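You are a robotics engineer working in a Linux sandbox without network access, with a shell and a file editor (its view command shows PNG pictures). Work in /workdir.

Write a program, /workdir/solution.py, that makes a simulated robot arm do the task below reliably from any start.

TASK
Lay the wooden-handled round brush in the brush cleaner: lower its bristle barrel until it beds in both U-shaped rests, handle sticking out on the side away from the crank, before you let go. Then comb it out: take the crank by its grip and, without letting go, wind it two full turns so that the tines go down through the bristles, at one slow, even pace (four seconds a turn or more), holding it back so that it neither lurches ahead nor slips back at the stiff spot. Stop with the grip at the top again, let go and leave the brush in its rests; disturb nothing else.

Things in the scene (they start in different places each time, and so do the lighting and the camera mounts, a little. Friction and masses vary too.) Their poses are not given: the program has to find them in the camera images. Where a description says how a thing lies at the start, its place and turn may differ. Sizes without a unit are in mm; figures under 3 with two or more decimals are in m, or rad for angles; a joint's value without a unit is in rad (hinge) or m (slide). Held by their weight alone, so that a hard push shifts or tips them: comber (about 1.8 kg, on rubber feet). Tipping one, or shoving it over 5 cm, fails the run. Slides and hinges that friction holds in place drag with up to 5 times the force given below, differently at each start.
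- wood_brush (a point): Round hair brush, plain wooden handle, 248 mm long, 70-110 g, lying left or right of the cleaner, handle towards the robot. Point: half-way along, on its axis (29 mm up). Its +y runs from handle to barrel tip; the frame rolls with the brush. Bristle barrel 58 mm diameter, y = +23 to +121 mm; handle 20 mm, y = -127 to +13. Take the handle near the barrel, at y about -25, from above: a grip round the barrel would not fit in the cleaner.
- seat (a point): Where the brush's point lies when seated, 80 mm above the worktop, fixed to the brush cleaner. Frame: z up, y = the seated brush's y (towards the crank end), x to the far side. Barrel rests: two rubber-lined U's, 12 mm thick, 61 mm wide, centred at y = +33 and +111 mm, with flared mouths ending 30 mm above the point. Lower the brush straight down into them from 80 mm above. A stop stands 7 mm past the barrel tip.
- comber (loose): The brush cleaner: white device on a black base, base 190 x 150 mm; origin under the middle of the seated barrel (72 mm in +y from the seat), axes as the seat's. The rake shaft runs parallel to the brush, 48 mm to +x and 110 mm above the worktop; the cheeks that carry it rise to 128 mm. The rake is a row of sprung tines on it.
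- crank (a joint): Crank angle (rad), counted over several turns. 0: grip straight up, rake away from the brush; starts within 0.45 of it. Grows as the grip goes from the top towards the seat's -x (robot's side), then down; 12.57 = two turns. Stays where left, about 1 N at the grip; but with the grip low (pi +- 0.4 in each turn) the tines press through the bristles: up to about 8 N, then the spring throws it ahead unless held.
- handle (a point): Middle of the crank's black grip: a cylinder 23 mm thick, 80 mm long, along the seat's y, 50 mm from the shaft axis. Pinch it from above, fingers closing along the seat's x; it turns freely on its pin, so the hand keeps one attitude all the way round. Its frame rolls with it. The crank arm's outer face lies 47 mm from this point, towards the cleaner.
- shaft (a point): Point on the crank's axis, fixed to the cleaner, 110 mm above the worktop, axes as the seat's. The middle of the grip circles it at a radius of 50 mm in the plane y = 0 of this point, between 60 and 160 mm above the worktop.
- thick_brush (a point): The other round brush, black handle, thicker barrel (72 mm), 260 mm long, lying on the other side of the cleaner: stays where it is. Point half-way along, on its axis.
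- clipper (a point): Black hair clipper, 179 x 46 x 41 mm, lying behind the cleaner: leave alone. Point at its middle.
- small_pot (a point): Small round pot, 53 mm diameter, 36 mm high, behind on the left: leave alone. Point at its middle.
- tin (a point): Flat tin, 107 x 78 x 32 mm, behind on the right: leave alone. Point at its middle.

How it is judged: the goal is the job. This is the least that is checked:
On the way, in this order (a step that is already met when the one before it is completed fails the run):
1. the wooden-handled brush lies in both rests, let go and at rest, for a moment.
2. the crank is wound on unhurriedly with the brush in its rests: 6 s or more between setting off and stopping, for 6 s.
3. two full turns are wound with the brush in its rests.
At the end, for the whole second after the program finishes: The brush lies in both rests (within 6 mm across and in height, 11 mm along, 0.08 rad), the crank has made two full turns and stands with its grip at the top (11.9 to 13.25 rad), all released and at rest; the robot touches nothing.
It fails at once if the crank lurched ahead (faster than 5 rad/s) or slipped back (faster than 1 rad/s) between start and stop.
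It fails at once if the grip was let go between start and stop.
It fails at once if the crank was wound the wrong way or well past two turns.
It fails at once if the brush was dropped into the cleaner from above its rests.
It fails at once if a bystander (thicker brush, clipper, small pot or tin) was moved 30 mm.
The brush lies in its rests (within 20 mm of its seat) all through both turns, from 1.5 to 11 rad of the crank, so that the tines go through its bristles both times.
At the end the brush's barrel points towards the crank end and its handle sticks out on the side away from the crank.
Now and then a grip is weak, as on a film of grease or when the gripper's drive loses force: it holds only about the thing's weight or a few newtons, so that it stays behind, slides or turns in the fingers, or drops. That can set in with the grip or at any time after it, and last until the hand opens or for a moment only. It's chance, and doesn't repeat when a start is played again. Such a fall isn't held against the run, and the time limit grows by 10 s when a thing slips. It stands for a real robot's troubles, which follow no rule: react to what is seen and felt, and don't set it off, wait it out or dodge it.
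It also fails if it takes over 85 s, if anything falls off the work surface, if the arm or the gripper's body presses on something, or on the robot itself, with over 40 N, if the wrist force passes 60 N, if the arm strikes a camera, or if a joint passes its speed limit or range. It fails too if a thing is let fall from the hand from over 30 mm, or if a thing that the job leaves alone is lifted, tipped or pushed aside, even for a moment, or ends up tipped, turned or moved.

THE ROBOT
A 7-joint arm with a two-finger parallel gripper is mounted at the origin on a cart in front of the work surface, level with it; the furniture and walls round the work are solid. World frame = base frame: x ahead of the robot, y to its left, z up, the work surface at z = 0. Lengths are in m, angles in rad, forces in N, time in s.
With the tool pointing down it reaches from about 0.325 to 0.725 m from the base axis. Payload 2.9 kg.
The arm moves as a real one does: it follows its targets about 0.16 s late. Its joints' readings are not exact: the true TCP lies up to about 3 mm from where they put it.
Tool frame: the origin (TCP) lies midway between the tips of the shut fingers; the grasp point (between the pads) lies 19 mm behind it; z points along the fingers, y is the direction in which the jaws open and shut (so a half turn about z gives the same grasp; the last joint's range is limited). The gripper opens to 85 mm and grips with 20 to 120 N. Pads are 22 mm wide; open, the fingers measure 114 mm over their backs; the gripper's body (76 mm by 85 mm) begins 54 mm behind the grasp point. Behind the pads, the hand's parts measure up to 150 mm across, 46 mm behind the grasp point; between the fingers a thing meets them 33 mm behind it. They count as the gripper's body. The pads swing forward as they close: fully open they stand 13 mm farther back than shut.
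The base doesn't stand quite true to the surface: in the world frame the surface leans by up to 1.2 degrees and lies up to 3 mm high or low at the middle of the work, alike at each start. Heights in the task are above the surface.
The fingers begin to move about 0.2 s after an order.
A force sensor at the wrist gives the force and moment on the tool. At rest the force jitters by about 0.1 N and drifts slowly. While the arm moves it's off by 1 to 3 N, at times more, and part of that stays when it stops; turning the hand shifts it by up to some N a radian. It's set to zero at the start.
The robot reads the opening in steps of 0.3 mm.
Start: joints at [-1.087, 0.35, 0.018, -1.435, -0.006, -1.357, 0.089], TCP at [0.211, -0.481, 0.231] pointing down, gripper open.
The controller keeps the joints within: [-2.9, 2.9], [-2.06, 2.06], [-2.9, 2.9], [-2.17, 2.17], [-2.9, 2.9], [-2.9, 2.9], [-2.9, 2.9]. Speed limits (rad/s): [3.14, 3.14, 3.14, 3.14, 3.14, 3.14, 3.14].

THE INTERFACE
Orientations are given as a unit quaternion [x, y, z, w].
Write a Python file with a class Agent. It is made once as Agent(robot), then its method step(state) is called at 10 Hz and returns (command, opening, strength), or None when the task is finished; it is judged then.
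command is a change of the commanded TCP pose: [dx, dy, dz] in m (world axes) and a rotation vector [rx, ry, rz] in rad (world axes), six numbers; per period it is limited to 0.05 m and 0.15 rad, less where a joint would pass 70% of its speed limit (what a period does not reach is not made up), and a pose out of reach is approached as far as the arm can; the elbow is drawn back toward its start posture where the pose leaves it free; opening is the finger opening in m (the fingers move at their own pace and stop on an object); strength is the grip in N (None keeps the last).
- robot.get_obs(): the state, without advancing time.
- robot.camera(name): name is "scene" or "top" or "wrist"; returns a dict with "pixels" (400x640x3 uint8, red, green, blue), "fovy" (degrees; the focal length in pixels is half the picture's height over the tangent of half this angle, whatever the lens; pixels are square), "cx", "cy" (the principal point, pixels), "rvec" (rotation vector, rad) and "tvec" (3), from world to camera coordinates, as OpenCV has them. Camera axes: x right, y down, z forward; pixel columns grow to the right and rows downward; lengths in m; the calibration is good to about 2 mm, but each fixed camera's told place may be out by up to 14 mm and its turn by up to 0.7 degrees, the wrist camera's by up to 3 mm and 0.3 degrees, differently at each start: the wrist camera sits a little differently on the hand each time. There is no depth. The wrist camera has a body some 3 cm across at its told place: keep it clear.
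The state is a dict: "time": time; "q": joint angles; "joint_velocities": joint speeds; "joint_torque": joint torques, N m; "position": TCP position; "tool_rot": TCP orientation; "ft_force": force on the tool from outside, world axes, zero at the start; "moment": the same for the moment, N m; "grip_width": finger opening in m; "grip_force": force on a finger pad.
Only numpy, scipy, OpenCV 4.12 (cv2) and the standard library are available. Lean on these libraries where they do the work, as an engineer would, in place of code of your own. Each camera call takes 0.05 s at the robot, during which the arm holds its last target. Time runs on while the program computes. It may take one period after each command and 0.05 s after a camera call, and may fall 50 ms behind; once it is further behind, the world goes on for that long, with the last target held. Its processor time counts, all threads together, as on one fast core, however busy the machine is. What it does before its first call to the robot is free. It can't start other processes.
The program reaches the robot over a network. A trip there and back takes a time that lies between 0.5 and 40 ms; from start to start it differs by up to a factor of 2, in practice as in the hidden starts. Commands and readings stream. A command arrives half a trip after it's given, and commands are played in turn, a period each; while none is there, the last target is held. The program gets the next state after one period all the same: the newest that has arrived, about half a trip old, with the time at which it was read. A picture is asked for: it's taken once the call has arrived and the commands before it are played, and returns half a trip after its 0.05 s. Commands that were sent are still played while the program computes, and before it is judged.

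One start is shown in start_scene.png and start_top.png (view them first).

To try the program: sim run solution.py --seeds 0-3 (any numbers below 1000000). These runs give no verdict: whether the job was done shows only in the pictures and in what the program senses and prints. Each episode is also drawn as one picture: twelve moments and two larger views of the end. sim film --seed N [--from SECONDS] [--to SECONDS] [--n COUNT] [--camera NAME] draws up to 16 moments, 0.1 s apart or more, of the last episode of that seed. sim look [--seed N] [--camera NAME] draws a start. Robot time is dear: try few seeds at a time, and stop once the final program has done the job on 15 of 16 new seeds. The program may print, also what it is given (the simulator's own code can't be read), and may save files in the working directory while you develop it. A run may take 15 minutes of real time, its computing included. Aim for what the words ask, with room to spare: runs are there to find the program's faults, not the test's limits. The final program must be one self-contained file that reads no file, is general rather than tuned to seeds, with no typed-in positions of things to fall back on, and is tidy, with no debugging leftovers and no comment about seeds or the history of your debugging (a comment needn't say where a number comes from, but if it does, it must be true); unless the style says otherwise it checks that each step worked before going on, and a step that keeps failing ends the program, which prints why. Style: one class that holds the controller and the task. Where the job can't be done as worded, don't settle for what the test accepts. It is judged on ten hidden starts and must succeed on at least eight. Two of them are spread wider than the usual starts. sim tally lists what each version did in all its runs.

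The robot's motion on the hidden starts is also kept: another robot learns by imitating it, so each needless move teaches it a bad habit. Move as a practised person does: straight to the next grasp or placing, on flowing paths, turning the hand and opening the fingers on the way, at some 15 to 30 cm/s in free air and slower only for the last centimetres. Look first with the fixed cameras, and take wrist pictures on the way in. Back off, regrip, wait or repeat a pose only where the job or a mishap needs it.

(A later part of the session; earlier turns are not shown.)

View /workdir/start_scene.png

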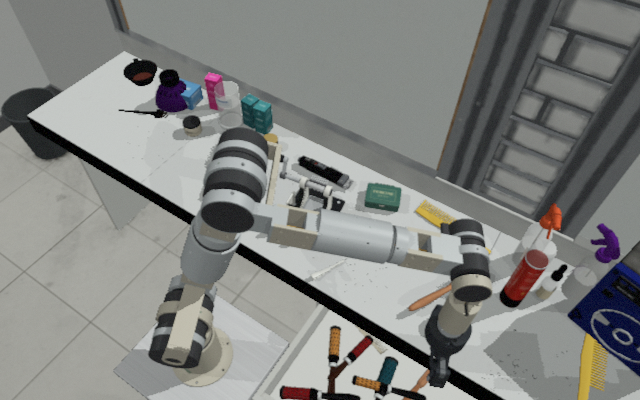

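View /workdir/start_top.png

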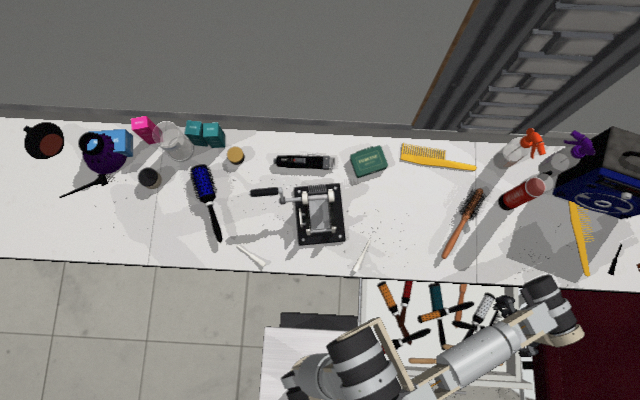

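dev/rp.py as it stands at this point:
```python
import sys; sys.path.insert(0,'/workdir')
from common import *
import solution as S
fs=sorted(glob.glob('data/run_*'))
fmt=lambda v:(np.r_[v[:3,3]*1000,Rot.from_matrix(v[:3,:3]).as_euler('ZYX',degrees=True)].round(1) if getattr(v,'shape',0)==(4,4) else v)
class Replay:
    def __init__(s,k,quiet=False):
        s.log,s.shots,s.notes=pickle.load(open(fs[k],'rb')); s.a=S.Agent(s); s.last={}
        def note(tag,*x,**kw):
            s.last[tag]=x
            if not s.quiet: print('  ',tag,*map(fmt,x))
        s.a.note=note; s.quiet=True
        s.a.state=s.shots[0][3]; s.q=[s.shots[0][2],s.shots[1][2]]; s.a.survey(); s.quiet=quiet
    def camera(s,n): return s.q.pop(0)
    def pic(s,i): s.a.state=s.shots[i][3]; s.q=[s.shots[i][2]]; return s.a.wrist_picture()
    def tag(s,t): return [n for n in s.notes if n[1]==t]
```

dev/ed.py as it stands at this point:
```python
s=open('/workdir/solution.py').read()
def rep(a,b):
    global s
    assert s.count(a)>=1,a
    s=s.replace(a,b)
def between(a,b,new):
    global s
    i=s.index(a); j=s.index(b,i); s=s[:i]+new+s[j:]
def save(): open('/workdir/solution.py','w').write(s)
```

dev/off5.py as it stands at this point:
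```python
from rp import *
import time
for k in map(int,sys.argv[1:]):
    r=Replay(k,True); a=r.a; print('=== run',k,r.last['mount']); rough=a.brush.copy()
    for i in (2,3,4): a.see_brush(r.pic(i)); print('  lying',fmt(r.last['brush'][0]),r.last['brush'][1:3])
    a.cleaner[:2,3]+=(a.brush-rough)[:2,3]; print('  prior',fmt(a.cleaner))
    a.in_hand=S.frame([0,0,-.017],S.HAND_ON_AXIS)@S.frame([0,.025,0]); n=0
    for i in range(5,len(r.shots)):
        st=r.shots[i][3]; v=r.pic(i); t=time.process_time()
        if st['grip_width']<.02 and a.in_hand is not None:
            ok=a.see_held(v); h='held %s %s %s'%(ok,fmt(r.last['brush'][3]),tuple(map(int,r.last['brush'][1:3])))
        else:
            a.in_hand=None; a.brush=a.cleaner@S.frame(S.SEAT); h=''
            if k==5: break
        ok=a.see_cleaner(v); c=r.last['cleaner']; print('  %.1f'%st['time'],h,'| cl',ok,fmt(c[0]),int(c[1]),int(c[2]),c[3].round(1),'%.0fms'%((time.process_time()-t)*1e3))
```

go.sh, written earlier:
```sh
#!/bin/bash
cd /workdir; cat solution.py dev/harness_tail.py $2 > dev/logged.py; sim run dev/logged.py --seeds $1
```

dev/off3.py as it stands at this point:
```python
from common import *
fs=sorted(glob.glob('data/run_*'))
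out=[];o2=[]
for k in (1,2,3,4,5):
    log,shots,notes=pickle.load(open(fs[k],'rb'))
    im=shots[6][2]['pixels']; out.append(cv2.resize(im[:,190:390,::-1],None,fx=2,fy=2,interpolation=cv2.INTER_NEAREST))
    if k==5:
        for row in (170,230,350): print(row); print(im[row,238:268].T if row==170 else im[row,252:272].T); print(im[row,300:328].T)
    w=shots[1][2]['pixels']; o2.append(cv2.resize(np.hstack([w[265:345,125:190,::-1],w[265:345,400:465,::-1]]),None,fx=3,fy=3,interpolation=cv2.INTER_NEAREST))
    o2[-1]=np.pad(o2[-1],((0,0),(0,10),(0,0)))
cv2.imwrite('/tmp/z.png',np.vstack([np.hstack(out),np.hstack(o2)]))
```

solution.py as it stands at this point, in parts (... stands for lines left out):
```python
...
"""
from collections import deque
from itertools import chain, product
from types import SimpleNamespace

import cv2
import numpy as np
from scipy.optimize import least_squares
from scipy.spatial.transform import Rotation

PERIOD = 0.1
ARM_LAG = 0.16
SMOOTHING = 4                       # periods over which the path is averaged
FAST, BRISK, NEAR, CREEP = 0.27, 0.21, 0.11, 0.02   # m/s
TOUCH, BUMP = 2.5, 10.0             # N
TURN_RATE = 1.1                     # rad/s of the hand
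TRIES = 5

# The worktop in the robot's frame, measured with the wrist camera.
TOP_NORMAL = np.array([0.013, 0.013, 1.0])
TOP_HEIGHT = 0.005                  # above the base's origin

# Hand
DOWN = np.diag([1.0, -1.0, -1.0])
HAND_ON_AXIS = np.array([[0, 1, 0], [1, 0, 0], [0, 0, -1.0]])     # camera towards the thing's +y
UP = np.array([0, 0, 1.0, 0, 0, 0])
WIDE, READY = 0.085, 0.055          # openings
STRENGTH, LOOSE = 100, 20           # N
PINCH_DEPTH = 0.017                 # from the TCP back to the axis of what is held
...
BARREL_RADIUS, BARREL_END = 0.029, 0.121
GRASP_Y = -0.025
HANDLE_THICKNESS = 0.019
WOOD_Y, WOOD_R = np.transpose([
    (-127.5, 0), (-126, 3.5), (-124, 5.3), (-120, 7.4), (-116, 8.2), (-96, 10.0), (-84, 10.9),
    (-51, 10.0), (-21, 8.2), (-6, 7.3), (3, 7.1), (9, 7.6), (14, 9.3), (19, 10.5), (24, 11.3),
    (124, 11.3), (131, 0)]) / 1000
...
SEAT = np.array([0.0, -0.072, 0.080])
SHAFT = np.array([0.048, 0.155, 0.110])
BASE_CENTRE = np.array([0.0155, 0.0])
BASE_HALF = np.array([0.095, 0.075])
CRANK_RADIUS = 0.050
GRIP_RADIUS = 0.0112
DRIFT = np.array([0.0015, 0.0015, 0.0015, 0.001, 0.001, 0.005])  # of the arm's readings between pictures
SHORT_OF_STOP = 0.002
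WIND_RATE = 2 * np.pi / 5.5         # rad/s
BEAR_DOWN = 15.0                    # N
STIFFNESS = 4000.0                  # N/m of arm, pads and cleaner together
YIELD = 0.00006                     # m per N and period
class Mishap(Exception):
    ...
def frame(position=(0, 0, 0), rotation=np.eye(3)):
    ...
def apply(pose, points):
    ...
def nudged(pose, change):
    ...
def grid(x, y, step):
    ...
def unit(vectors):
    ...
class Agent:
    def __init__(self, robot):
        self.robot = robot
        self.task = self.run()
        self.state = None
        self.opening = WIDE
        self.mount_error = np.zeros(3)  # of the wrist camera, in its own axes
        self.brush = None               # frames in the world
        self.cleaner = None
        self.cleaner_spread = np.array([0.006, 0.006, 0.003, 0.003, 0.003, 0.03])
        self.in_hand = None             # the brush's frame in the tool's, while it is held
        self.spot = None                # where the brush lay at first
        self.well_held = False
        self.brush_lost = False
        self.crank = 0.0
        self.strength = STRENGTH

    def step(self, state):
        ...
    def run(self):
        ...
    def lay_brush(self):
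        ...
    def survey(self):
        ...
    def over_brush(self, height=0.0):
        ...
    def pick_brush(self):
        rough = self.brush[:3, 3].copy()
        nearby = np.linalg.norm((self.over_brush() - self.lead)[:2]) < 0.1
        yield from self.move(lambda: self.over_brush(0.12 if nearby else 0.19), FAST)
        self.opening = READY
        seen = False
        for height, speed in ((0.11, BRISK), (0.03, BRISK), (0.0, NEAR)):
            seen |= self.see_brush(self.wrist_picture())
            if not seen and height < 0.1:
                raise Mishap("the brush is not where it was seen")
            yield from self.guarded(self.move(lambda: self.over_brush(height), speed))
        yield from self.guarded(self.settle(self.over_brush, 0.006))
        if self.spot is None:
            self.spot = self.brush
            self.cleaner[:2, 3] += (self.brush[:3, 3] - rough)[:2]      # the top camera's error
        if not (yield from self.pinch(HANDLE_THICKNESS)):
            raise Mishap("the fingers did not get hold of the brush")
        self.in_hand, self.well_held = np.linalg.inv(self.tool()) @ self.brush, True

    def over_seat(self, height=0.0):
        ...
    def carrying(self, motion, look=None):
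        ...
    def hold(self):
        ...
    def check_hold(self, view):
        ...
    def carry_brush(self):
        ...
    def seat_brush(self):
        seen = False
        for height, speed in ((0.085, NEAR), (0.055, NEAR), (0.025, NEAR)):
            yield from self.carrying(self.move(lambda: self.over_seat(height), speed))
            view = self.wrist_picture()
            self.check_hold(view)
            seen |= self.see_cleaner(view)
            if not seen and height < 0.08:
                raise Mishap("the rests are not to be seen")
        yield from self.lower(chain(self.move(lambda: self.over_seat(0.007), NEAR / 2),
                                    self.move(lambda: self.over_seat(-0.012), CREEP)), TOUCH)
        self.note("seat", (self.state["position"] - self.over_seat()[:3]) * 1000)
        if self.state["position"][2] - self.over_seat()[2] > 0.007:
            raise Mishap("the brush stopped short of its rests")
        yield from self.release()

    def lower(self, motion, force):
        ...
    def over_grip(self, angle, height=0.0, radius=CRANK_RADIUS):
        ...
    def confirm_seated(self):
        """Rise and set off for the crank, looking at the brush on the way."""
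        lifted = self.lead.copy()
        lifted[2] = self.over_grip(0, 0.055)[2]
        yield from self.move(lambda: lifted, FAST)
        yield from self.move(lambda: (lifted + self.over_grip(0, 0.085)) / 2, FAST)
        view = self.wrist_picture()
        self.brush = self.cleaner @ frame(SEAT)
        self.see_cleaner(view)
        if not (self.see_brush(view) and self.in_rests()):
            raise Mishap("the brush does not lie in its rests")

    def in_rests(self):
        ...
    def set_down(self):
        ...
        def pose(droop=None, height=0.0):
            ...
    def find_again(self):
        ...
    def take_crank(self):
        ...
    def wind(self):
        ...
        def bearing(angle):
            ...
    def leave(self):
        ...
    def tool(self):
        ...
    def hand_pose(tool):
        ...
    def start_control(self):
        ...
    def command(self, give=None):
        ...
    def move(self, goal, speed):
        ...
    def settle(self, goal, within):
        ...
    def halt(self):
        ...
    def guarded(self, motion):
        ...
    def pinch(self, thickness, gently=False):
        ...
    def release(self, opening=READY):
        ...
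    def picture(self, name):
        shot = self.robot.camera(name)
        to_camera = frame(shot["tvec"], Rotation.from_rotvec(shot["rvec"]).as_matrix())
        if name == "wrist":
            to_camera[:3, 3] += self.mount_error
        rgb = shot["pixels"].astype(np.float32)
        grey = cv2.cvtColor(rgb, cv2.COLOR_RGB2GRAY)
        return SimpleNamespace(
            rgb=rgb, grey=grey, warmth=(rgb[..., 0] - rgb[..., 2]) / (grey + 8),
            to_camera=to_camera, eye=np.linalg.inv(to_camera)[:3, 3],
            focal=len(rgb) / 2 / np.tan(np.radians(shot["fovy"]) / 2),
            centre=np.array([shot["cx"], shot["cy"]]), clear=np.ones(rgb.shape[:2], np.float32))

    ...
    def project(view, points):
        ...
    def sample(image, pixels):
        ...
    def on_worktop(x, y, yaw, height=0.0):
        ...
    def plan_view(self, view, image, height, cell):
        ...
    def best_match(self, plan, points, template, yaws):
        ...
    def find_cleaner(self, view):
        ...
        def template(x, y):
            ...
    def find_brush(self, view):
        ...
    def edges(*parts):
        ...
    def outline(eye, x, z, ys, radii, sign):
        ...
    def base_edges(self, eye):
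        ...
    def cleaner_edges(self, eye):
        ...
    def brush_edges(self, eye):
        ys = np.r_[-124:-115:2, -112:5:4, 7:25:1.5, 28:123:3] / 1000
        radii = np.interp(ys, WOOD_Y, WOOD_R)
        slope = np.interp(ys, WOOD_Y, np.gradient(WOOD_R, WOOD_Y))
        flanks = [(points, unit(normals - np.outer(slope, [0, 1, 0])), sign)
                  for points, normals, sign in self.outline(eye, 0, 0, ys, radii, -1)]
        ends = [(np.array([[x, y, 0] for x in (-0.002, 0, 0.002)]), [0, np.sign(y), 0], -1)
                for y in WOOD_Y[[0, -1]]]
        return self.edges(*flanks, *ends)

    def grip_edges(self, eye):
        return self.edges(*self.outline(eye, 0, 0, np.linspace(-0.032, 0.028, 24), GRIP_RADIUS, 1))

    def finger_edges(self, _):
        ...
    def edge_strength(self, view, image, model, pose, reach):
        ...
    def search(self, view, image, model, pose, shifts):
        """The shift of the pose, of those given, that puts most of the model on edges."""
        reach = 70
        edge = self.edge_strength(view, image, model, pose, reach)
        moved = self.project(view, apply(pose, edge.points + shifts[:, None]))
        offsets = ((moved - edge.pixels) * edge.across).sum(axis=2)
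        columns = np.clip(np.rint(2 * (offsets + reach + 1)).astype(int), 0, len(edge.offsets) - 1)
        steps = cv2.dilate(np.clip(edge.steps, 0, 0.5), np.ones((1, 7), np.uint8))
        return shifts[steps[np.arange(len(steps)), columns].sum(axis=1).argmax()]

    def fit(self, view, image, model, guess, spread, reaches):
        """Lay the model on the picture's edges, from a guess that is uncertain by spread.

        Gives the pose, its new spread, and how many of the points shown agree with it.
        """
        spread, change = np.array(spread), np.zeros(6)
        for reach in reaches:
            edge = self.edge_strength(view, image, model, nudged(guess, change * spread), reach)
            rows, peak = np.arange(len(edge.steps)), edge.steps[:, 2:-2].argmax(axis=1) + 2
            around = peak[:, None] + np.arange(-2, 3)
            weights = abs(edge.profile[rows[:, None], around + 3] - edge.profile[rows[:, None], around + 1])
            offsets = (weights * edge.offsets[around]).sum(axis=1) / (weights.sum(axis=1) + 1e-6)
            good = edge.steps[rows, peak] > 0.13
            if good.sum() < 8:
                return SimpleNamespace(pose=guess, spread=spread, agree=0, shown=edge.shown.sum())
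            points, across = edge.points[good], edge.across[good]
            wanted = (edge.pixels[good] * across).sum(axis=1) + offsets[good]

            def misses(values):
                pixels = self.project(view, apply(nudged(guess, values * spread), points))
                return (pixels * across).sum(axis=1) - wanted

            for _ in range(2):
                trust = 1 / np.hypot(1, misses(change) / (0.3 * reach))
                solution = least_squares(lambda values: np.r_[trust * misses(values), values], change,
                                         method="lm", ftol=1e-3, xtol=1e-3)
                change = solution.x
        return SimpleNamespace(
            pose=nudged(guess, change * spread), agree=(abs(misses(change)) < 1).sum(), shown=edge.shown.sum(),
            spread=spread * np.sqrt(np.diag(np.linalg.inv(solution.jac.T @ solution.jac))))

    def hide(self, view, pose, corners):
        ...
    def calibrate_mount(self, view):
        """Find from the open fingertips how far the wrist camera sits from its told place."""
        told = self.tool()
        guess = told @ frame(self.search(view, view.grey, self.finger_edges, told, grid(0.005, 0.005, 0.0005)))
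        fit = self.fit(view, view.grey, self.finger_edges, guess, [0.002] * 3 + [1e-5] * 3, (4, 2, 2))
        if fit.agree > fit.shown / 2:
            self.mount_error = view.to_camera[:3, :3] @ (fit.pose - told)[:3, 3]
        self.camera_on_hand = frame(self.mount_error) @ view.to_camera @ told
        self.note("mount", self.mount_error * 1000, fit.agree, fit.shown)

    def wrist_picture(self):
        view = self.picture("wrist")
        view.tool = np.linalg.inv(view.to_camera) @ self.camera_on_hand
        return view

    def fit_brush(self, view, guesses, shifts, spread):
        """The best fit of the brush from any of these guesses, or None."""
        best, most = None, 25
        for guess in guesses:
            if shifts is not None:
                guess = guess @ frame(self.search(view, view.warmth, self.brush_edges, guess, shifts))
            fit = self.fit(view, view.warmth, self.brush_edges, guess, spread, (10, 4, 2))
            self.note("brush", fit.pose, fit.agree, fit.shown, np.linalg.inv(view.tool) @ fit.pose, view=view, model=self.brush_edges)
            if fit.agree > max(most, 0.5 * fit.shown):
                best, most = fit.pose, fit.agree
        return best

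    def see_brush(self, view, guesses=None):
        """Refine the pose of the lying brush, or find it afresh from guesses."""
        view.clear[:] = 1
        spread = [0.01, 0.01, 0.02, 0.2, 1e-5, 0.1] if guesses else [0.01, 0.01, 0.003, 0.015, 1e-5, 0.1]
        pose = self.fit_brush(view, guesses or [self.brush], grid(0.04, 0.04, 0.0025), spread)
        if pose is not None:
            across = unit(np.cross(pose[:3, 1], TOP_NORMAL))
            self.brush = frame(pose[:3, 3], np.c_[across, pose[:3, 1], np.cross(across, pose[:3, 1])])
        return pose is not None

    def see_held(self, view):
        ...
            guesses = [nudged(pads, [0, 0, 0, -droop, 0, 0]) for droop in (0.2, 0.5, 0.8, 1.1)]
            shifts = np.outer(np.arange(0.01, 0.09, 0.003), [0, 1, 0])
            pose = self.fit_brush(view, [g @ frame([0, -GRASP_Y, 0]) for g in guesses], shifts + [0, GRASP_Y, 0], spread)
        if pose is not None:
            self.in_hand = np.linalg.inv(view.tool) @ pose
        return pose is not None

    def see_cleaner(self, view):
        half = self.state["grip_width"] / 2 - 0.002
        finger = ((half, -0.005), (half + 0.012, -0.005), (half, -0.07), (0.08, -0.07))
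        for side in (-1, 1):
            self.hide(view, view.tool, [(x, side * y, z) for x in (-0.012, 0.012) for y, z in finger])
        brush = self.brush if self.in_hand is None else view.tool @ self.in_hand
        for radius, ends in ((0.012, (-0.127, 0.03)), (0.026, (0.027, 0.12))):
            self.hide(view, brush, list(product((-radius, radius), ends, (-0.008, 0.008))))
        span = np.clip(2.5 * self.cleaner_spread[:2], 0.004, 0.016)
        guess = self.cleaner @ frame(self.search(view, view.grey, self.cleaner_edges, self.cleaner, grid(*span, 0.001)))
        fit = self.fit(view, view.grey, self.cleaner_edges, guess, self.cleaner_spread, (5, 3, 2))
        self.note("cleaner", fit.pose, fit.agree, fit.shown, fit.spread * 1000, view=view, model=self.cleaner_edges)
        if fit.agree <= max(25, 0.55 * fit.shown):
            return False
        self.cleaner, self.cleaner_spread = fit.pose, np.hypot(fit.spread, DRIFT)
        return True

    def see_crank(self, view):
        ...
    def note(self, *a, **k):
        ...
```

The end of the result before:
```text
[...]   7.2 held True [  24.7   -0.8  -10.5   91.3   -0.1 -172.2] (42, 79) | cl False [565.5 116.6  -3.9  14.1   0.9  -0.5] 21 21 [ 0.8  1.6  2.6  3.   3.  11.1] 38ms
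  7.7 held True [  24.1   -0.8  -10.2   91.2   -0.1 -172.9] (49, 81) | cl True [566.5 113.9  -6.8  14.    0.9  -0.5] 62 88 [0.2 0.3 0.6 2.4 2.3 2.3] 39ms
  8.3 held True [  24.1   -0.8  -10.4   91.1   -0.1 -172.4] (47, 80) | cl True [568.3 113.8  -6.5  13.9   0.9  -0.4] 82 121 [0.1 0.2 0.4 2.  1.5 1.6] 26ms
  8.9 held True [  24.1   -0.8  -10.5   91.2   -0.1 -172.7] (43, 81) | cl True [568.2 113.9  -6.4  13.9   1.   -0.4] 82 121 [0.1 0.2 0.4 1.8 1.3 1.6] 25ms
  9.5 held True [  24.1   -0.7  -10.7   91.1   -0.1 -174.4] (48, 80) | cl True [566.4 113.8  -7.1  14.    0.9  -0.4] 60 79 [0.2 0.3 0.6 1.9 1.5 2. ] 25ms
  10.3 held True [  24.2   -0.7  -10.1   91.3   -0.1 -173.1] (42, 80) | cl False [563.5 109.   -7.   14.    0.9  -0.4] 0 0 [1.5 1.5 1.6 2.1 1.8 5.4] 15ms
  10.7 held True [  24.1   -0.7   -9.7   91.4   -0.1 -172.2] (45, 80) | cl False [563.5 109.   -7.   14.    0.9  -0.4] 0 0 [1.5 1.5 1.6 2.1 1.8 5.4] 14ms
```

```bash
cd /workdir/dev; cat > off6.py <<'E'
from rp import *
out=[]
for k,i in ((1,4),(5,4),(3,4),(1,6),(5,6),(3,8)):
    r=Replay(k,True); a=r.a
    for j in (2,3,4): v=r.pic(j); a.see_brush(v)
    if i>4:
        a.in_hand=S.frame([0,0,-.017],S.HAND_ON_AXIS)@S.frame([0,.025,0]); v=r.pic(i); a.see_held(v)
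    pose=r.last['brush'][0]; e=a.edge_strength(v,v.warmth,a.brush_edges,pose,4)
    im=cv2.resize(np.clip(v.warmth*255+40,0,255).astype(np.uint8)[:,230:350],None,fx=2.7,fy=2.7,interpolation=cv2.INTER_NEAREST); im=cv2.cvtColor(im,cv2.COLOR_GRAY2BGR)
    for p in e.pixels: cv2.circle(im,tuple(np.round((p-[230,0]+.5)*2.7).astype(int).tolist()),1,(0,0,255),-1)
    out.append(im); print(k,i,fmt(r.last['brush'][3]))
cv2.imwrite('/tmp/z.png',np.hstack(out))
E
python3 off6.py
```

View /tmp/z.png

```text
1 4 [  30.7   -8.2   76.2   89.7   -0.5 -179.4]
5 4 [ 22.9   2.9  81.3  90.1   0.2 179. ]
3 4 [ 28.   -4.4  78.4  89.7  -0.1 179.7]
1 6 [ 23.2   0.5 -14.7  91.4   0.  179.7]
5 6 [  25.1   -0.6  -12.    91.    -0.1 -173.6]
3 8 [  25.9    0.4  -12.8   90.8   -0.  -177.8]
```

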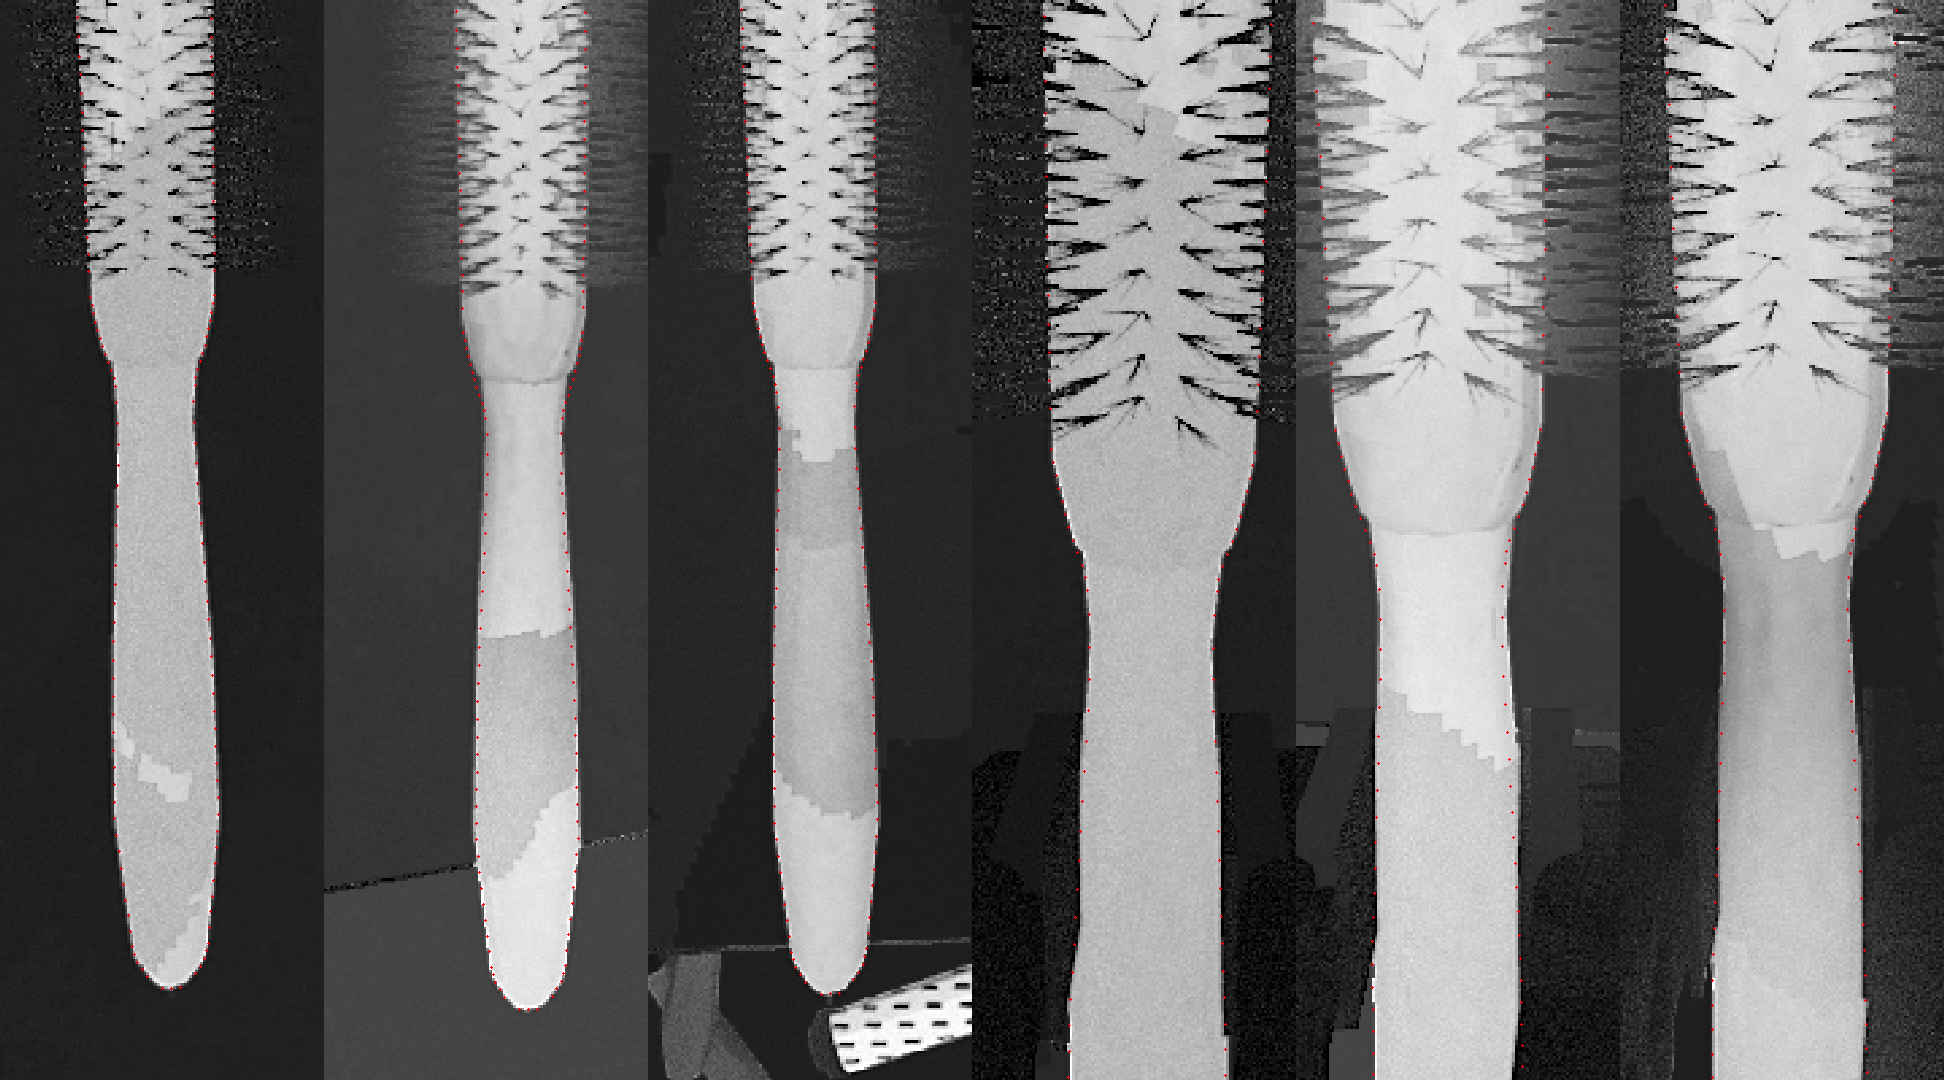

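```bash
cd /workdir/dev; python3 - <<'E'
from ed import *
rep("TOP_HEIGHT = 0.005 ","TOP_HEIGHT = 0.004 ")
between("def grid(","def unit(",'''def grid(step, *spans):
    """Shifts along x, y and z, up to these spans either way."""
    return np.mgrid[[slice(-span, span + step / 2, step) for span in spans]].reshape(3, -1).T


''')
rep("grid(0.005, 0.005, 0.0005)","grid(0.0007, 0.005, 0.005, 0.0042)")
rep("grid(*span, 0.001)","grid(0.001, *span, 0)")
rep("grid(0.04, 0.04, 0.0025)","grid(0.002, 0.04, 0.04, 0)")
rep("        reach = 70\n        edge = self.edge_strength(view, image, model, pose, reach)\n","        reach = 70\n        edge = self.edge_strength(view, image, model, pose, reach)\n")
between("    def fit(self","        spread, change =",'''    def edge_offsets(self, view, image, model, pose, reach):
        """As edge_strength, with the offset of each point's strongest step and whether it counts."""
        edge = self.edge_strength(view, image, model, pose, reach)
        rows, peak = np.arange(len(edge.steps)), edge.steps[:, 2:-2].argmax(axis=1) + 2
        around = rows[:, None], peak[:, None] + np.arange(-2, 3)
        weights = abs(edge.profile[:, 3:] - edge.profile[:, 1:-2])[around] + 1e-6
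        edge.offset = np.average(edge.offsets[around[1]], axis=1, weights=weights)
        edge.good = edge.steps[rows, peak] > 0.13
        return edge

    def fit(self, view, image, model, guess, spread, reaches, noise=1.0):
        """Lay the model on the picture's edges, from a guess that is uncertain by spread.

        Gives the pose, its new spread, and how many of the points shown agree with it.
        """
''')
between("            edge = self.edge_strength(view, image, model, nudged(guess","            if good.sum()",'''            edge = self.edge_offsets(view, image, model, nudged(guess, change * spread), reach)
            good = edge.good
''')
rep("+ offsets[good]","+ edge.offset[good]")
rep("trust = 1 / np.hypot(1, misses(change) / (0.3 * reach))","trust = 1 / np.hypot(1, misses(change) / (0.3 * reach * noise)) / noise")
rep("(abs(misses(change)) < 1).sum()","(abs(misses(change)) < np.sqrt(noise)).sum()")
rep("        return self.edges(*flanks, *ends)\n",'''        return self.edges(*flanks, *ends)

    def held_edges(self, eye):
        points, normals, signs = self.brush_edges(eye)
        return points + self.unevenness[:, None] * normals, normals, signs
''')
rep("for x in (-0.002, 0, 0.002)]), [0, np.sign(y), 0], -1)","for x in np.linspace(-0.002, 0.002, 7)]), [0, np.sign(y), 0], -1)")
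between("    def fit_brush","    def see_cleaner",'''    def fit_brush(self, view, model, guesses, shifts, spread, noise):
        """The best fit of the brush from any of these guesses, or None."""
        best, most = None, 25
        for guess in guesses:
            if shifts is not None:
                guess = guess @ frame(self.search(view, view.warmth, model, guess, shifts))
            fit = self.fit(view, view.warmth, model, guess, spread, (10, 4, 2), noise)
            self.note("brush", fit.pose, fit.agree, fit.shown, np.linalg.inv(view.tool) @ fit.pose, view=view, model=model)
            if fit.agree > max(most, 0.55 * fit.shown):
                best, most = fit.pose, fit.agree
        return best

    def see_brush(self, view, guesses=None):
        """Refine the brush's place, keeping its height and tilt; or find it afresh from guesses."""
        view.clear[:] = 1
        spread = [0.01, 0.01, 0.03, 0.3, 1e-5, 0.1] if guesses else [0.01, 0.01, 0.0005, 0.003, 1e-5, 0.1]
        pose = self.fit_brush(view, self.brush_edges, guesses or [self.brush],
                              grid(0.002, 0.04, 0.04, 0), spread, noise=2.0)
        if pose is not None:
            across = unit(np.cross(pose[:3, 1], TOP_NORMAL))
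            self.brush = frame(pose[:3, 3], np.c_[across, pose[:3, 1], np.cross(across, pose[:3, 1])])
        return pose is not None

    def hide_pads(self, view):
        self.hide(view, view.tool, list(product((-0.011, 0.011), (-0.015, 0.015), (-PINCH_DEPTH,))))

    def learn_hold(self, view):
        """Note where the brush sits in the fingers that have just shut, and its outline there.

        The wood is not quite round, which would otherwise pass for a droop.
        """
        self.hide_pads(view)
        pose = self.fit_brush(view, self.brush_edges, [self.brush], grid(0.001, 0.008, 0.008, 0),
                              [0.005, 0.005, 0.0005, 0.002, 1e-5, 0.05], noise=2.0)
        if pose is None:
            return False
        edge = self.edge_offsets(view, view.warmth, self.brush_edges, pose, 3)
        depth = apply(view.to_camera @ pose, edge.points)[:, 2]
        self.unevenness = median_filter(edge.good * edge.offset * depth / view.focal, 5)
        self.in_hand = np.linalg.inv(view.tool) @ pose
        return True

    def see_held(self, view):
        """Refine the pose of the brush in the hand; if it has gone from there, try it drooping."""
        self.hide_pads(view)
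        spread = [0.003, 0.01, 0.005, 0.1, 1e-5, 0.03]
        pose = self.fit_brush(view, self.held_edges, [view.tool @ self.in_hand], None, spread, noise=1.5)
        if pose is None:
            pads = view.tool @ frame([0, 0, -PINCH_DEPTH], HAND_ON_AXIS)
            guesses = [nudged(pads, [0, 0, 0, -droop, 0, 0]) @ frame([0, 0.05, 0])
                       for droop in (0.2, 0.5, 0.8, 1.1)]
            pose = self.fit_brush(view, self.held_edges, guesses, grid(0.002, 0, 0.04, 0), spread, noise=2.0)
        if pose is not None:
            self.in_hand = np.linalg.inv(view.tool) @ pose
        return pose is not None

''')
rep('''        if not (yield from self.pinch(HANDLE_THICKNESS)):
            raise Mishap("the fingers did not get hold of the brush")
        self.in_hand, self.well_held = np.linalg.inv(self.tool()) @ self.brush, True
''','''        self.well_held = (yield from self.pinch(HANDLE_THICKNESS)) and self.learn_hold(self.wrist_picture())
        if not self.well_held:
            yield from self.release()
            raise Mishap("the fingers did not get hold of the brush")
''')
rep("from scipy.optimize","from scipy.ndimage import median_filter\nfrom scipy.optimize")
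rep("(grey + 8)","(grey + 15)")
save()
E
sed -i 's/^    a.in_hand=S.frame.*$/    v=r.pic(5); a.brush=v.tool@S.frame([0,0,-.0145],S.HAND_ON_AXIS)@S.frame([0,.025,0]); print("  learn",a.learn_hold(v),fmt(a.in_hand),r.last["brush"][1:3])/' off5.py; python3 off5.py 1 2 3 4 5 | sed 's/np.int64//g' | cut -c1-150
```

```text
=== run 1 (array([1.5052, 1.1407, 0.6151]), (36), (40))
  lying [ 529.7 -443.    31.9  -85.2   -0.7   -0.8] ((94), (94))
  lying [ 528.  -443.1   31.7  -85.4   -0.7   -0.8] ((134), (141))
  lying [ 528.  -444.    31.6  -85.4   -0.7   -0.7] ((129), (131))
  prior [529.1 -80.4  -1.9 -16.    0.5  -0.9]
  learn True [ 21.3   0.4 -14.1  91.5   0.  180. ] ((54), (74))
  3.9 held True [ 20.9   0.4 -14.1  91.3  -0.  178.2] (58, 74) | cl False [510.5 -90.7  -1.5 -16.    0.5  -0.9] 0 0 [ 6.  6.  3.  3.  3. 30.] 30ms
  4.5 held True [ 20.8   0.4 -14.3  91.2  -0.  177.2] (53, 73) | cl False [510.5 -90.7  -1.5 -16.    0.5  -0.9] 0 0 [ 6.  6.  3.  3.  3. 30.] 33ms
  5.0 held True [ 21.    0.4 -14.5  91.3  -0.  177.2] (55, 73) | cl True [529.3 -80.1  -2.2 -16.    0.5  -0.9] 29 29 [1.2 0.5 2.4 3.  3.  5.7] 36ms
  5.5 held True [ 21.    0.4 -14.7  91.1  -0.  176.6] (56, 73) | cl True [529.  -81.2  -2.6 -16.    0.6  -0.7] 50 55 [0.2 0.3 0.4 2.1 1.9 2.9] 29ms
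  5.9 held True [ 21.1   0.5 -14.8  91.3  -0.  177.1] (60, 73) | cl True [529.1 -81.7  -2.4 -16.1   0.7  -0.6] 49 62 [0.2 0.3 0.3 1.8 1.4 3. ] 36ms
  6.2 held True [ 21.    0.4 -14.7  91.1  -0.  176.9] (58, 73) | cl True [529.3 -81.8  -2.3 -16.1   0.8  -0.5] 49 64 [0.1 0.2 0.3 1.5 1.2 2.2] 29ms
  8.5  | cl True [528.6 -80.7  -2.7 -16.    0.8  -0.5] 101 123 [0.1 0.2 0.3 1.4 1.1 1.6] 17ms
  9.2  | cl True [525.9 -80.5  -3.4 -16.    0.7  -0.6] 70 108 [0.2 0.3 0.6 1.6 1.3 2.1] 20ms
  9.6  | cl True [525.7 -81.2  -4.3 -16.    0.8  -0.6] 60 86 [0.2 0.4 0.7 1.6 1.5 2.2] 16ms
  23.3  | cl True [525.7 -81.7  -4.8 -16.    0.8  -0.6] 44 66 [0.2 0.5 0.9 1.8 1.6 2.6] 17ms
=== run 2 (array([ 0.7267, -0.6097, -0.0486]), (29), (40))
  lying [ 468.5 -409.9   32.2  -82.    -0.6   -0.8] ((110), (110))
  lying [ 467.7 -410.    32.2  -82.1   -0.6   -0.8] ((134), (139))
  lying [ 466.7 -410.8   32.3  -82.2   -0.6   -0.8] ((132), (133))
  prior [585.8 -38.8  -3.   -4.    0.7  -0.8]
  learn True [ 24.    0.3 -14.1  91.1   0.  180. ] ((57), (73))
  4.0 held True [ 24.    0.3 -14.2  91.1  -0.  179.4] (63, 72) | cl False [569.8 -52.7  -2.6  -4.    0.7  -0.8] 0 0 [ 6.  6.  3.  3.  3. 30.] 34ms
  4.6 held True [ 24.2   0.3 -14.5  91.1  -0.  179. ] (63, 72) | cl False [569.8 -52.7  -2.6  -4.    0.7  -0.8] 0 0 [ 6.  6.  3.  3.  3. 30.] 34ms
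  5.2 held True [ 24.2   0.3 -14.1  91.1  -0.  179.5] (63, 72) | cl False [569.9 -50.7  -2.6  -4.    0.7  -0.8] 0 5 [ 6.  6.  3.  3.  3. 30.] 35ms
  5.8 held True [ 24.2   0.3 -14.3  91.1  -0.  179.7] (63, 72) | cl True [591.1 -42.3  -5.9  -4.3   0.8  -0.6] 37 44 [0.7 0.6 2.  2.3 2.2 5.7] 43ms
  6.2 held True [ 24.1   0.3 -14.4  91.   -0.  179.3] (64, 72) | cl True [590.6 -41.8  -3.6  -4.5   0.9  -0.4] 47 56 [0.2 0.3 0.3 1.9 1.5 4. ] 29ms
  6.5 held True [ 24.2   0.3 -14.5  91.   -0.  179.2] (64, 72) | cl True [590.7 -41.8  -3.6  -4.6   0.8  -0.4] 45 59 [0.1 0.2 0.3 1.4 1.2 2.2] 28ms
  8.0 held True [ 24.2   0.5 -14.8  91.2   0.  179. ] (64, 73) | cl True [590.8 -41.6  -3.6  -4.6   0.9  -0.3] 44 59 [0.2 0.3 0.3 1.4 1.3 3.3] 30ms
  8.3 held True [ 24.2   0.5 -14.7  91.2   0.  179. ] (63, 73) | cl True [590.9 -41.5  -3.6  -4.6   0.9  -0.3] 47 62 [0.1 0.2 0.3 1.4 1.3 2.7] 24ms
  9.1 held True [ 24.2   0.5 -14.7  91.1   0.  178.9] (66, 73) | cl True [590.8 -41.4  -3.5  -4.6   0.8  -0.3] 50 60 [0.2 0.3 0.4 1.5 1.3 3.4] 24ms
  9.4 held True [ 24.2   0.4 -14.8  91.1   0.  179.1] (65, 73) | cl True [591.  -41.6  -3.5  -4.6   0.9  -0.3] 45 58 [0.2 0.2 0.3 1.4 1.3 2.8] 25ms
  9.8 held True [ 24.2   0.4 -14.7  91.2   0.  179.1] (65, 72) | cl True [591.  -41.8  -3.5  -4.6   0.9  -0.3] 42 57 [0.1 0.2 0.3 1.3 1.2 2. ] 23ms
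  11.2 held True [ 24.2   0.5 -14.9  91.2   0.  179. ] (63, 73) | cl True [591.  -41.6  -3.6  -4.6   0.9  -0.3] 43 56 [0.2 0.3 0.3 1.4 1.3 3.4] 24ms
  11.6 held True [ 24.1   0.5 -14.7  91.2   0.  179.1] (62, 72) | cl True [591.  -41.5  -3.6  -4.6   0.8  -0.3] 47 61 [0.1 0.2 0.3 1.4 1.3 2.6] 26ms
  12.3 held True [ 24.2   0.5 -14.8  91.2   0.  179. ] (66, 73) | cl True [591.  -41.4  -3.6  -4.6   0.8  -0.3] 45 58 [0.2 0.3 0.4 1.5 1.4 3.6] 30ms
  12.7 held True [ 24.2   0.4 -14.7  91.1   0.  179. ] (63, 73) | cl True [591.  -41.6  -3.5  -4.6   0.8  -0.3] 46 59 [0.1 0.2 0.3 1.4 1.3 2.6] 23ms
  13.0 held True [ 24.2   0.4 -14.8  91.1   0.  179. ] (66, 73) | cl True [591.1 -41.8  -3.5  -4.6   0.8  -0.3] 44 60 [0.1 0.2 0.3 1.3 1.2 2. ] 23ms
=== run 3 (array([ 0.5389, -2.0234,  3.3241]), (29), (40))
  lying [ 455.  -349.1   31.6  -91.9   -0.8   -0.7] ((106), (107))
  lying [ 453.3 -349.1   31.4  -92.    -0.8   -0.7] ((121), (133))
  lying [ 452.5 -349.8   31.3  -92.    -0.8   -0.7] ((123), (133))
  prior [540.7  87.8  -4.1 -14.1   0.5  -0.9]
  learn True [  23.9   -0.2  -14.7   90.8   -0.  -180. ] ((54), (75))
  3.8 held True [ 23.9  -0.2 -14.7  90.8  -0.  179.9] (64, 75) | cl False [522.5  76.9  -3.7 -14.1   0.5  -0.9] 0 0 [ 6.  6.  3.  3.  3. 30.] 35ms
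  4.3 held True [ 23.9  -0.2 -14.8  90.8  -0.  178.8] (60, 75) | cl False [522.5  76.9  -3.7 -14.1   0.5  -0.9] 0 0 [ 6.  6.  3.  3.  3. 30.] 27ms
  4.9 held True [ 24.   -0.3 -14.5  90.8  -0.  179.9] (62, 75) | cl False [530.5  75.9  -3.8 -14.1   0.5  -0.9] 0 7 [ 6.  6.  3.  3.  3. 30.] 27ms
  5.5 held True [  24.1   -0.3  -14.4   90.8   -0.  -179.4] (64, 74) | cl True [540.1  91.9  -4.4 -13.6   0.6  -0.8] 46 48 [0.4 0.6 0.4 2.3 2.1 6.5] 3
  5.9 held True [  24.1   -0.3  -14.3   90.8   -0.  -178.6] (60, 76) | cl True [540.5  92.   -4.2 -13.9   0.7  -0.6] 43 52 [0.2 0.3 0.4 1.8 1.5 3.3] 2
  6.2 held True [  24.    -0.3  -14.    90.9   -0.  -178.2] (62, 76) | cl True [540.7  91.8  -4.2 -13.9   0.7  -0.6] 43 54 [0.1 0.2 0.3 1.4 1.2 2.2] 2
  8.2  | cl True [540.1  92.7  -4.4 -14.    0.8  -0.6] 60 78 [0.1 0.4 0.4 1.7 1.2 2.7] 15ms
  8.9  | cl True [537.9  92.2  -5.4 -13.8   0.8  -0.6] 85 106 [0.2 0.3 0.6 1.7 1.3 2.1] 15ms
  9.2  | cl True [537.7  92.   -5.3 -13.8   0.8  -0.7] 49 74 [0.2 0.5 0.9 1.8 1.5 2.6] 15ms
  23.0  | cl True [536.5  91.4  -5.8 -13.3   0.8  -0.7] 74 100 [0.2 0.4 0.7 1.8 1.5 2.1] 14ms
=== run 4 (array([1.1382, 1.2014, 1.9325]), (35), (40))
  lying [ 543.5  421.6   20.5 -106.3   -0.9   -0.5] ((118), (153))
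  lying [ 537.8  421.6   20.9 -106.3   -0.9   -0.6] ((137), (145))
  lying [ 536.3  421.5   20.6 -106.4   -0.9   -0.5] ((130), (138))
  prior [ 499.1 -104.5   -1.5  -13.3    0.6   -0.9]
  learn True [  25.7   -0.2  -14.6   90.5   -0.  -180. ] ((58), (75))
  6.4 held True [ 25.8  -0.2 -14.7  90.5  -0.  179.6] (61, 74) | cl False [ 481.1 -115.6   -1.1  -13.3    0.6   -0.9] 0 0 [ 6.  6.  3.  3.  3. 30.] 25
  7.2 held True [ 25.8  -0.3 -14.9  90.5  -0.  178.5] (59, 74) | cl False [ 481.1 -115.6   -1.1  -13.3    0.6   -0.9] 0 0 [ 6.  6.  3.  3.  3. 30.] 24
  7.7 held True [ 25.9  -0.3 -15.   90.4  -0.  178.4] (58, 74) | cl True [ 505.2 -100.3   -1.2  -13.2    0.6   -0.9] 32 35 [0.6 2.2 2.6 3.  3.  6.9] 3
  8.3 held True [ 25.9  -0.3 -15.3  90.4  -0.  178. ] (57, 74) | cl False [ 505.  -102.8   -3.   -13.5    0.5   -0.9] 54 105 [0.3 0.5 1.  3.  2.  3.1]
  8.8 held True [ 25.7  -0.3 -15.4  90.4  -0.  178.1] (63, 74) | cl True [ 508.1 -102.8   -3.3  -13.7    0.5   -0.8] 68 111 [0.3 0.4 0.9 2.5 1.7 2.2] 
  9.8 held True [ 26.2  -0.3 -15.4  90.3  -0.  178.8] (60, 72) | cl True [ 511.7 -102.5   -3.9  -13.6    0.5   -0.6] 37 43 [0.5 0.4 1.4 2.1 1.5 4. ] 2
  10.1 held True [ 26.2  -0.3 -15.4  90.3  -0.  178.8] (61, 72) | cl True [ 511.3 -102.5   -2.3  -13.6    0.5   -0.5] 44 54 [0.2 0.3 0.4 1.7 1.3 4. ] 
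  10.5 held True [ 26.1  -0.3 -15.4  90.4  -0.  179. ] (60, 72) | cl True [ 511.3 -102.3   -2.2  -13.8    0.4   -0.4] 46 60 [0.1 0.2 0.3 1.4 1.2 2.2] 
  12.6  | cl True [ 511.1 -101.    -2.2  -13.7    0.4   -0.4] 70 82 [0.1 0.3 0.3 1.6 1.1 2.4] 14ms
  13.3  | cl True [ 508.3 -100.5   -3.6  -13.6    0.4   -0.4] 68 110 [0.2 0.3 0.6 1.8 1.3 2.2] 14ms
  13.7  | cl True [ 507.5 -100.8   -3.9  -13.7    0.4   -0.5] 57 86 [0.2 0.4 0.7 1.9 1.5 2.1] 14ms
  27.5  | cl True [ 507.2 -102.    -4.   -13.6    0.4   -0.5] 67 97 [0.2 0.5 0.8 2.  1.6 2.1] 14ms
=== run 5 (array([-1.5372,  0.5583,  0.8131]), (32), (40))
  lying [ 415.3  415.8   21.9 -102.4   -0.9   -0.5] ((105), (147))
  lying [ 416.8  414.5   21.7 -102.2   -0.9   -0.5] ((116), (136))
  lying [ 416.5  414.1   21.4 -102.3   -0.9   -0.5] ((116), (135))
  prior [561.  116.5  -5.   14.3   0.9  -0.5]
  learn True [  26.3   -0.1  -14.8   90.3   -0.  -180. ] ((52), (73))
  6.4 held True [  26.    -0.2  -14.    90.3   -0.  -179.2] (59, 75) | cl False [550.1  98.3  -4.6  14.3   0.9  -0.5] 0 0 [ 6.  6.  3.  3.  3. 30.] 27
  7.2 held True [  26.1   -0.3  -13.7   90.4   -0.  -177.9] (59, 76) | cl False [565.6 116.3  -4.4  14.1   0.9  -0.5] 21 21 [ 0.8  1.6  2.6  3.   3.  
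  7.7 held True [  26.2   -0.3  -14.    90.4   -0.  -178.1] (56, 76) | cl True [566.6 113.9  -6.9  14.    0.9  -0.5] 61 88 [0.2 0.3 0.6 2.3 2.3 2.3] 3
  8.3 held True [  26.1   -0.3  -13.7   90.4   -0.  -177. ] (57, 76) | cl True [568.4 113.8  -6.5  13.9   0.9  -0.4] 83 122 [0.1 0.2 0.5 2.  1.5 1.6] 
  8.9 held True [  26.1   -0.3  -13.7   90.6   -0.  -176.5] (55, 77) | cl True [568.2 113.9  -6.3  13.9   0.9  -0.4] 81 121 [0.1 0.2 0.4 1.8 1.3 1.6] 
  9.5 held True [  26.2   -0.3  -13.6   90.7   -0.  -177.5] (54, 76) | cl True [566.5 113.9  -7.   14.    0.9  -0.4] 61 79 [0.2 0.3 0.6 1.9 1.5 2. ] 2
  10.3 held True [  25.8   -0.3  -13.2   90.5   -0.  -177.9] (55, 76) | cl False [563.5 109.   -7.   14.    0.9  -0.4] 0 0 [1.5 1.5 1.6 2.1 1.8 5.4] 1
  10.7 held True [  25.8   -0.2  -13.2   90.5   -0.  -178.4] (58, 76) | cl False [563.5 109.   -7.   14.    0.9  -0.4] 0 0 [1.5 1.5 1.6 2.1 1.8 5.4] 1
```

```bash
cd /workdir/dev; python3 - <<'E'
from ed import *
rep('''        if pose is not None:
            self.in_hand = np.linalg.inv(view.tool) @ pose
        return pose is not None
''','''        if pose is None:
            return False
        self.in_hand = np.linalg.inv(view.tool) @ pose
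        moved = np.linalg.inv(self.as_gripped) @ self.in_hand
        if np.linalg.norm(moved[:3, 3]) < 0.002 and moved[1, 1] > np.cos(0.07):     # the fit's scatter
            self.in_hand = self.as_gripped
        return True
''')
rep("        self.in_hand = np.linalg.inv(view.tool) @ pose\n        return True\n\n    def see_held","        self.in_hand = self.as_gripped = np.linalg.inv(view.tool) @ pose\n        return True\n\n    def see_held")
rep('''        if fit.agree <= max(25, 0.55 * fit.shown):
            return False
''','''        if fit.agree <= max(25, 0.55 * fit.shown):
            if fit.shown > 40:
                self.cleaner_spread = ROUGH
            return False
''')
rep("self.cleaner_spread = np.array([0.006, 0.006, 0.003, 0.003, 0.003, 0.03])","self.cleaner_spread = ROUGH")
rep("DRIFT =","ROUGH = np.array([0.006, 0.006, 0.003, 0.003, 0.003, 0.03])\nDRIFT =")
rep('''        if not self.well_held:
            raise Mishap("the brush shifted in the fingers")
''','''        if not self.well_held:
            raise Mishap("the brush shifted in the fingers")
        return self.see_cleaner(view)
''')
rep('''            view = self.wrist_picture()
            self.check_hold(view)
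            seen |= self.see_cleaner(view)
''','''            seen |= self.check_hold(self.wrist_picture())
''')
rep('''        yield from self.lower(chain(self.move(lambda: self.over_seat(0.007)''','''        self.strength = LOOSE           # lets the barrel bed in both rests
        yield from self.lower(chain(self.move(lambda: self.over_seat(0.007)''')
rep('''> 0.007:
            raise Mishap("the brush stopped''','''> 0.006:
            self.strength, self.well_held = STRENGTH, False
            raise Mishap("the brush stopped''')
rep("TOUCH, BUMP = 2.5, 10.0","TOUCH, BUMP = 3.5, 10.0")
rep("0.27, 0.21, 0.11, 0.02 ","0.27, 0.21, 0.11, 0.016 ")
rep("self.over_seat(0.007), NEAR / 2","self.over_seat(0.005), NEAR / 2")
save()
E
./go.sh 1,3,5,6 ; python3 summ.py 4
```

```text
seed 1: ran (28.89 s, 0.08 s of it while the program computed)
  peaks (forces smoothed over 0.04 s; joint_speed as a share of its limit): {'wrist_N': 16.47, 'joint_speed': 0.49}
  printed:
    Done: the grip stands -0.03 rad from the top
seed 3: ran (25.92 s, 0.07 s of it while the program computed)
  peaks (forces smoothed over 0.04 s; joint_speed as a share of its limit): {'wrist_N': 15.21, 'joint_speed': 0.49}
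  printed:
    Done: the grip stands -0.07 rad from the top
seed 5: ran (26.12 s, 0.1 s of it while the program computed)
  peaks (forces smoothed over 0.04 s; joint_speed as a share of its limit): {'wrist_N': 16.48, 'joint_speed': 0.26}
  printed:
    Done: the grip stands -0.02 rad from the top
seed 6: ran (25.82 s, 0.08 s of it while the program computed)
  peaks (forces smoothed over 0.04 s; joint_speed as a share of its limit): {'wrist_N': 18.45, 'joint_speed': 0.47}
  printed:
    Done: the grip stands +0.05 rad from the top
seed 1 drawn, picture: /workdir/pics/film_13_1.png
seed 3 drawn, picture: /workdir/pics/film_13_3.png
seed 5 drawn, picture: /workdir/pics/film_13_5.png
seed 6 drawn, picture: /workdir/pics/film_13_6.png
4 run
== run -4 T 24.6 maxcpu [45, 66, 152]
 match 0.53 mount [ 1.1614 -0.3562  1.4198] 29 40
  brush 110/111 137/139 129/133 64/74 64/74 60/73 63/74 65/74 65/74 63/74 157/165
  cleaner 0/0 0/0 0/7 38/45 45/59 41/61 103/131 75/106 57/76 71/97
  crank 43/48 38/48 39/48
  brush at [ 466.6 -410.3   32.5  -82.2   -0.6   -0.9]  in-hand z [-18.6, -18.1, -18.5, -18.0, -18.0, -18.2, -18.3]
  cleaner first/before/after [569.7 -52.3  -2.6  -4.    0.7  -0.8] [587.  -41.2  -4.6  -4.6   0.8  -0.5] [584.8 -41.6  -4.4  -3.7   0.8  -0.5]
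  seat [array([-0.3,  0.6, -0.6])] seated [array([-0.4, -1.1,  0.2, -0. , -0.1,  0. ])] crank [-0.381, -0.368, -0.072]
  drag -3.3 peaks [(2.95, -9.1, 12.6), (9.36, -8.8, 10.7)] tanmax -0.0 rad -13.3..9.8 Fz -5.5..13.9 Mz 0.56 give [4.8 6.8 3.4]
  weak [11.8]
== run -3 T 27.5 maxcpu [58, 69, 156]
 match 0.62 mount [-1.5606  0.5594  0.8116] 32 40
  brush 127/146 116/137 111/135 51/71 60/73 58/73 60/74 57/74 60/74 58/73 58/74 135/165
  cleaner 0/0 22/22 75/111 67/108 37/45 40/58 49/72 87/118 69/106 51/75 75/98
  crank 42/48 39/48 33/48
  brush at [ 416.7  414.    21.4 -102.3   -0.9   -0.5]  in-hand z [-18.2, -17.4, -17.4, -17.5, -17.4, -17.6, -17.6, -17.8]
  cleaner first/before/after [550.3  98.2  -4.6  14.3   0.9  -0.5] [569.2 113.   -7.1  14.    1.   -0.3] [569.  112.8  -7.   14.1   1.   -0.3]
  seat [array([-0.5, -0.4, -0.8])] seated [array([-0.6, -3.1, -0.1,  0. , -0. ,  0.1])] crank [-0.165, -0.163, -0.027]
  drag -3.7 peaks [(2.93, -9.3, 10.1), (9.36, -8.9, 14.2)] tanmax -0.1 rad -13.7..12.3 Fz -6.3..14.2 Mz 0.13 give [1.7 2.1 4.6]
  weak [14.9]
== run -2 T 24.5 maxcpu [45, 52, 165]
 match 0.36 mount [ 1.5338 -0.1686 -0.936 ] 33 40
  brush 115/120 127/141 122/137 57/71 56/70 61/72 60/71 60/73 59/72 59/71 155/165
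  cleaner 0/0 0/8 0/4 38/45 60/71 54/72 101/121 85/109 61/80 79/102
  crank 43/48 39/48 39/48
  brush at [ 410.3 -313.6   31.3  -76.2   -0.5   -0.9]  in-hand z [-18.5, -18.3, -17.7, -17.9, -17.8, -18.0, -17.9]
  cleaner first/before/after [ 531.1 -144.9   -1.    11.3    0.9   -0.6] [ 545.8 -130.4   -4.6   10.4    0.8   -0.2] [ 546.7 -130.2   -4.1   10.1    0.8   -0.3]
  seat [array([-0.8,  0.6,  0.8])] seated [array([-0.4, -1.9,  0.5,  0.1,  0.2, -0.1])] crank [-0.379, -0.367, 0.05]
  drag -3.5 peaks [(2.95, -10.2, 13.9), (9.25, -9.1, 16.9)] tanmax -0.5 rad -16.9..6.7 Fz -6.5..17.4 Mz 0.30 give [1.6 2.  2.9]
  weak [11.7]
== run -1 T 24.8 maxcpu [45, 67, 174]
 match 0.58 mount [ 1.198  -3.2057  1.7418] 31 40
  brush 125/136 130/137 126/133 54/73 60/72 59/72 60/72 59/72 60/73 60/73 57/72 147/165
  cleaner 0/0 0/6 30/30 27/28 48/54 62/72 60/70 91/115 80/106 54/81 78/101
  crank 44/48 36/48 37/48
  brush at [ 403.8 -368.6   32.1 -124.1   -1.    -0.2]  in-hand z [-17.1, -16.9, -16.6, -17.0, -16.8, -16.2, -16.4, -16.4]
  cleaner first/before/after [441.7 -41.   -1.2  -7.4   0.6  -0.8] [457.4 -29.   -4.4  -7.6   0.6  -0.4] [456.8 -29.9  -4.1  -7.3   0.6  -0.4]
  seat [array([0.3, 2.7, 0.9])] seated [array([-0.4, -0.7,  0.2, -0. ,  0.1,  0.1])] crank [-0.409, -0.405, -0.022]
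  drag -2.1 peaks [(3.01, -8.1, 15.4), (9.27, -7.3, 13.4)] tanmax 1.4 rad -14.9..7.2 Fz -5.2..15.4 Mz 0.25 give [3.4 6.2 3.1]
  weak [11.9]
```

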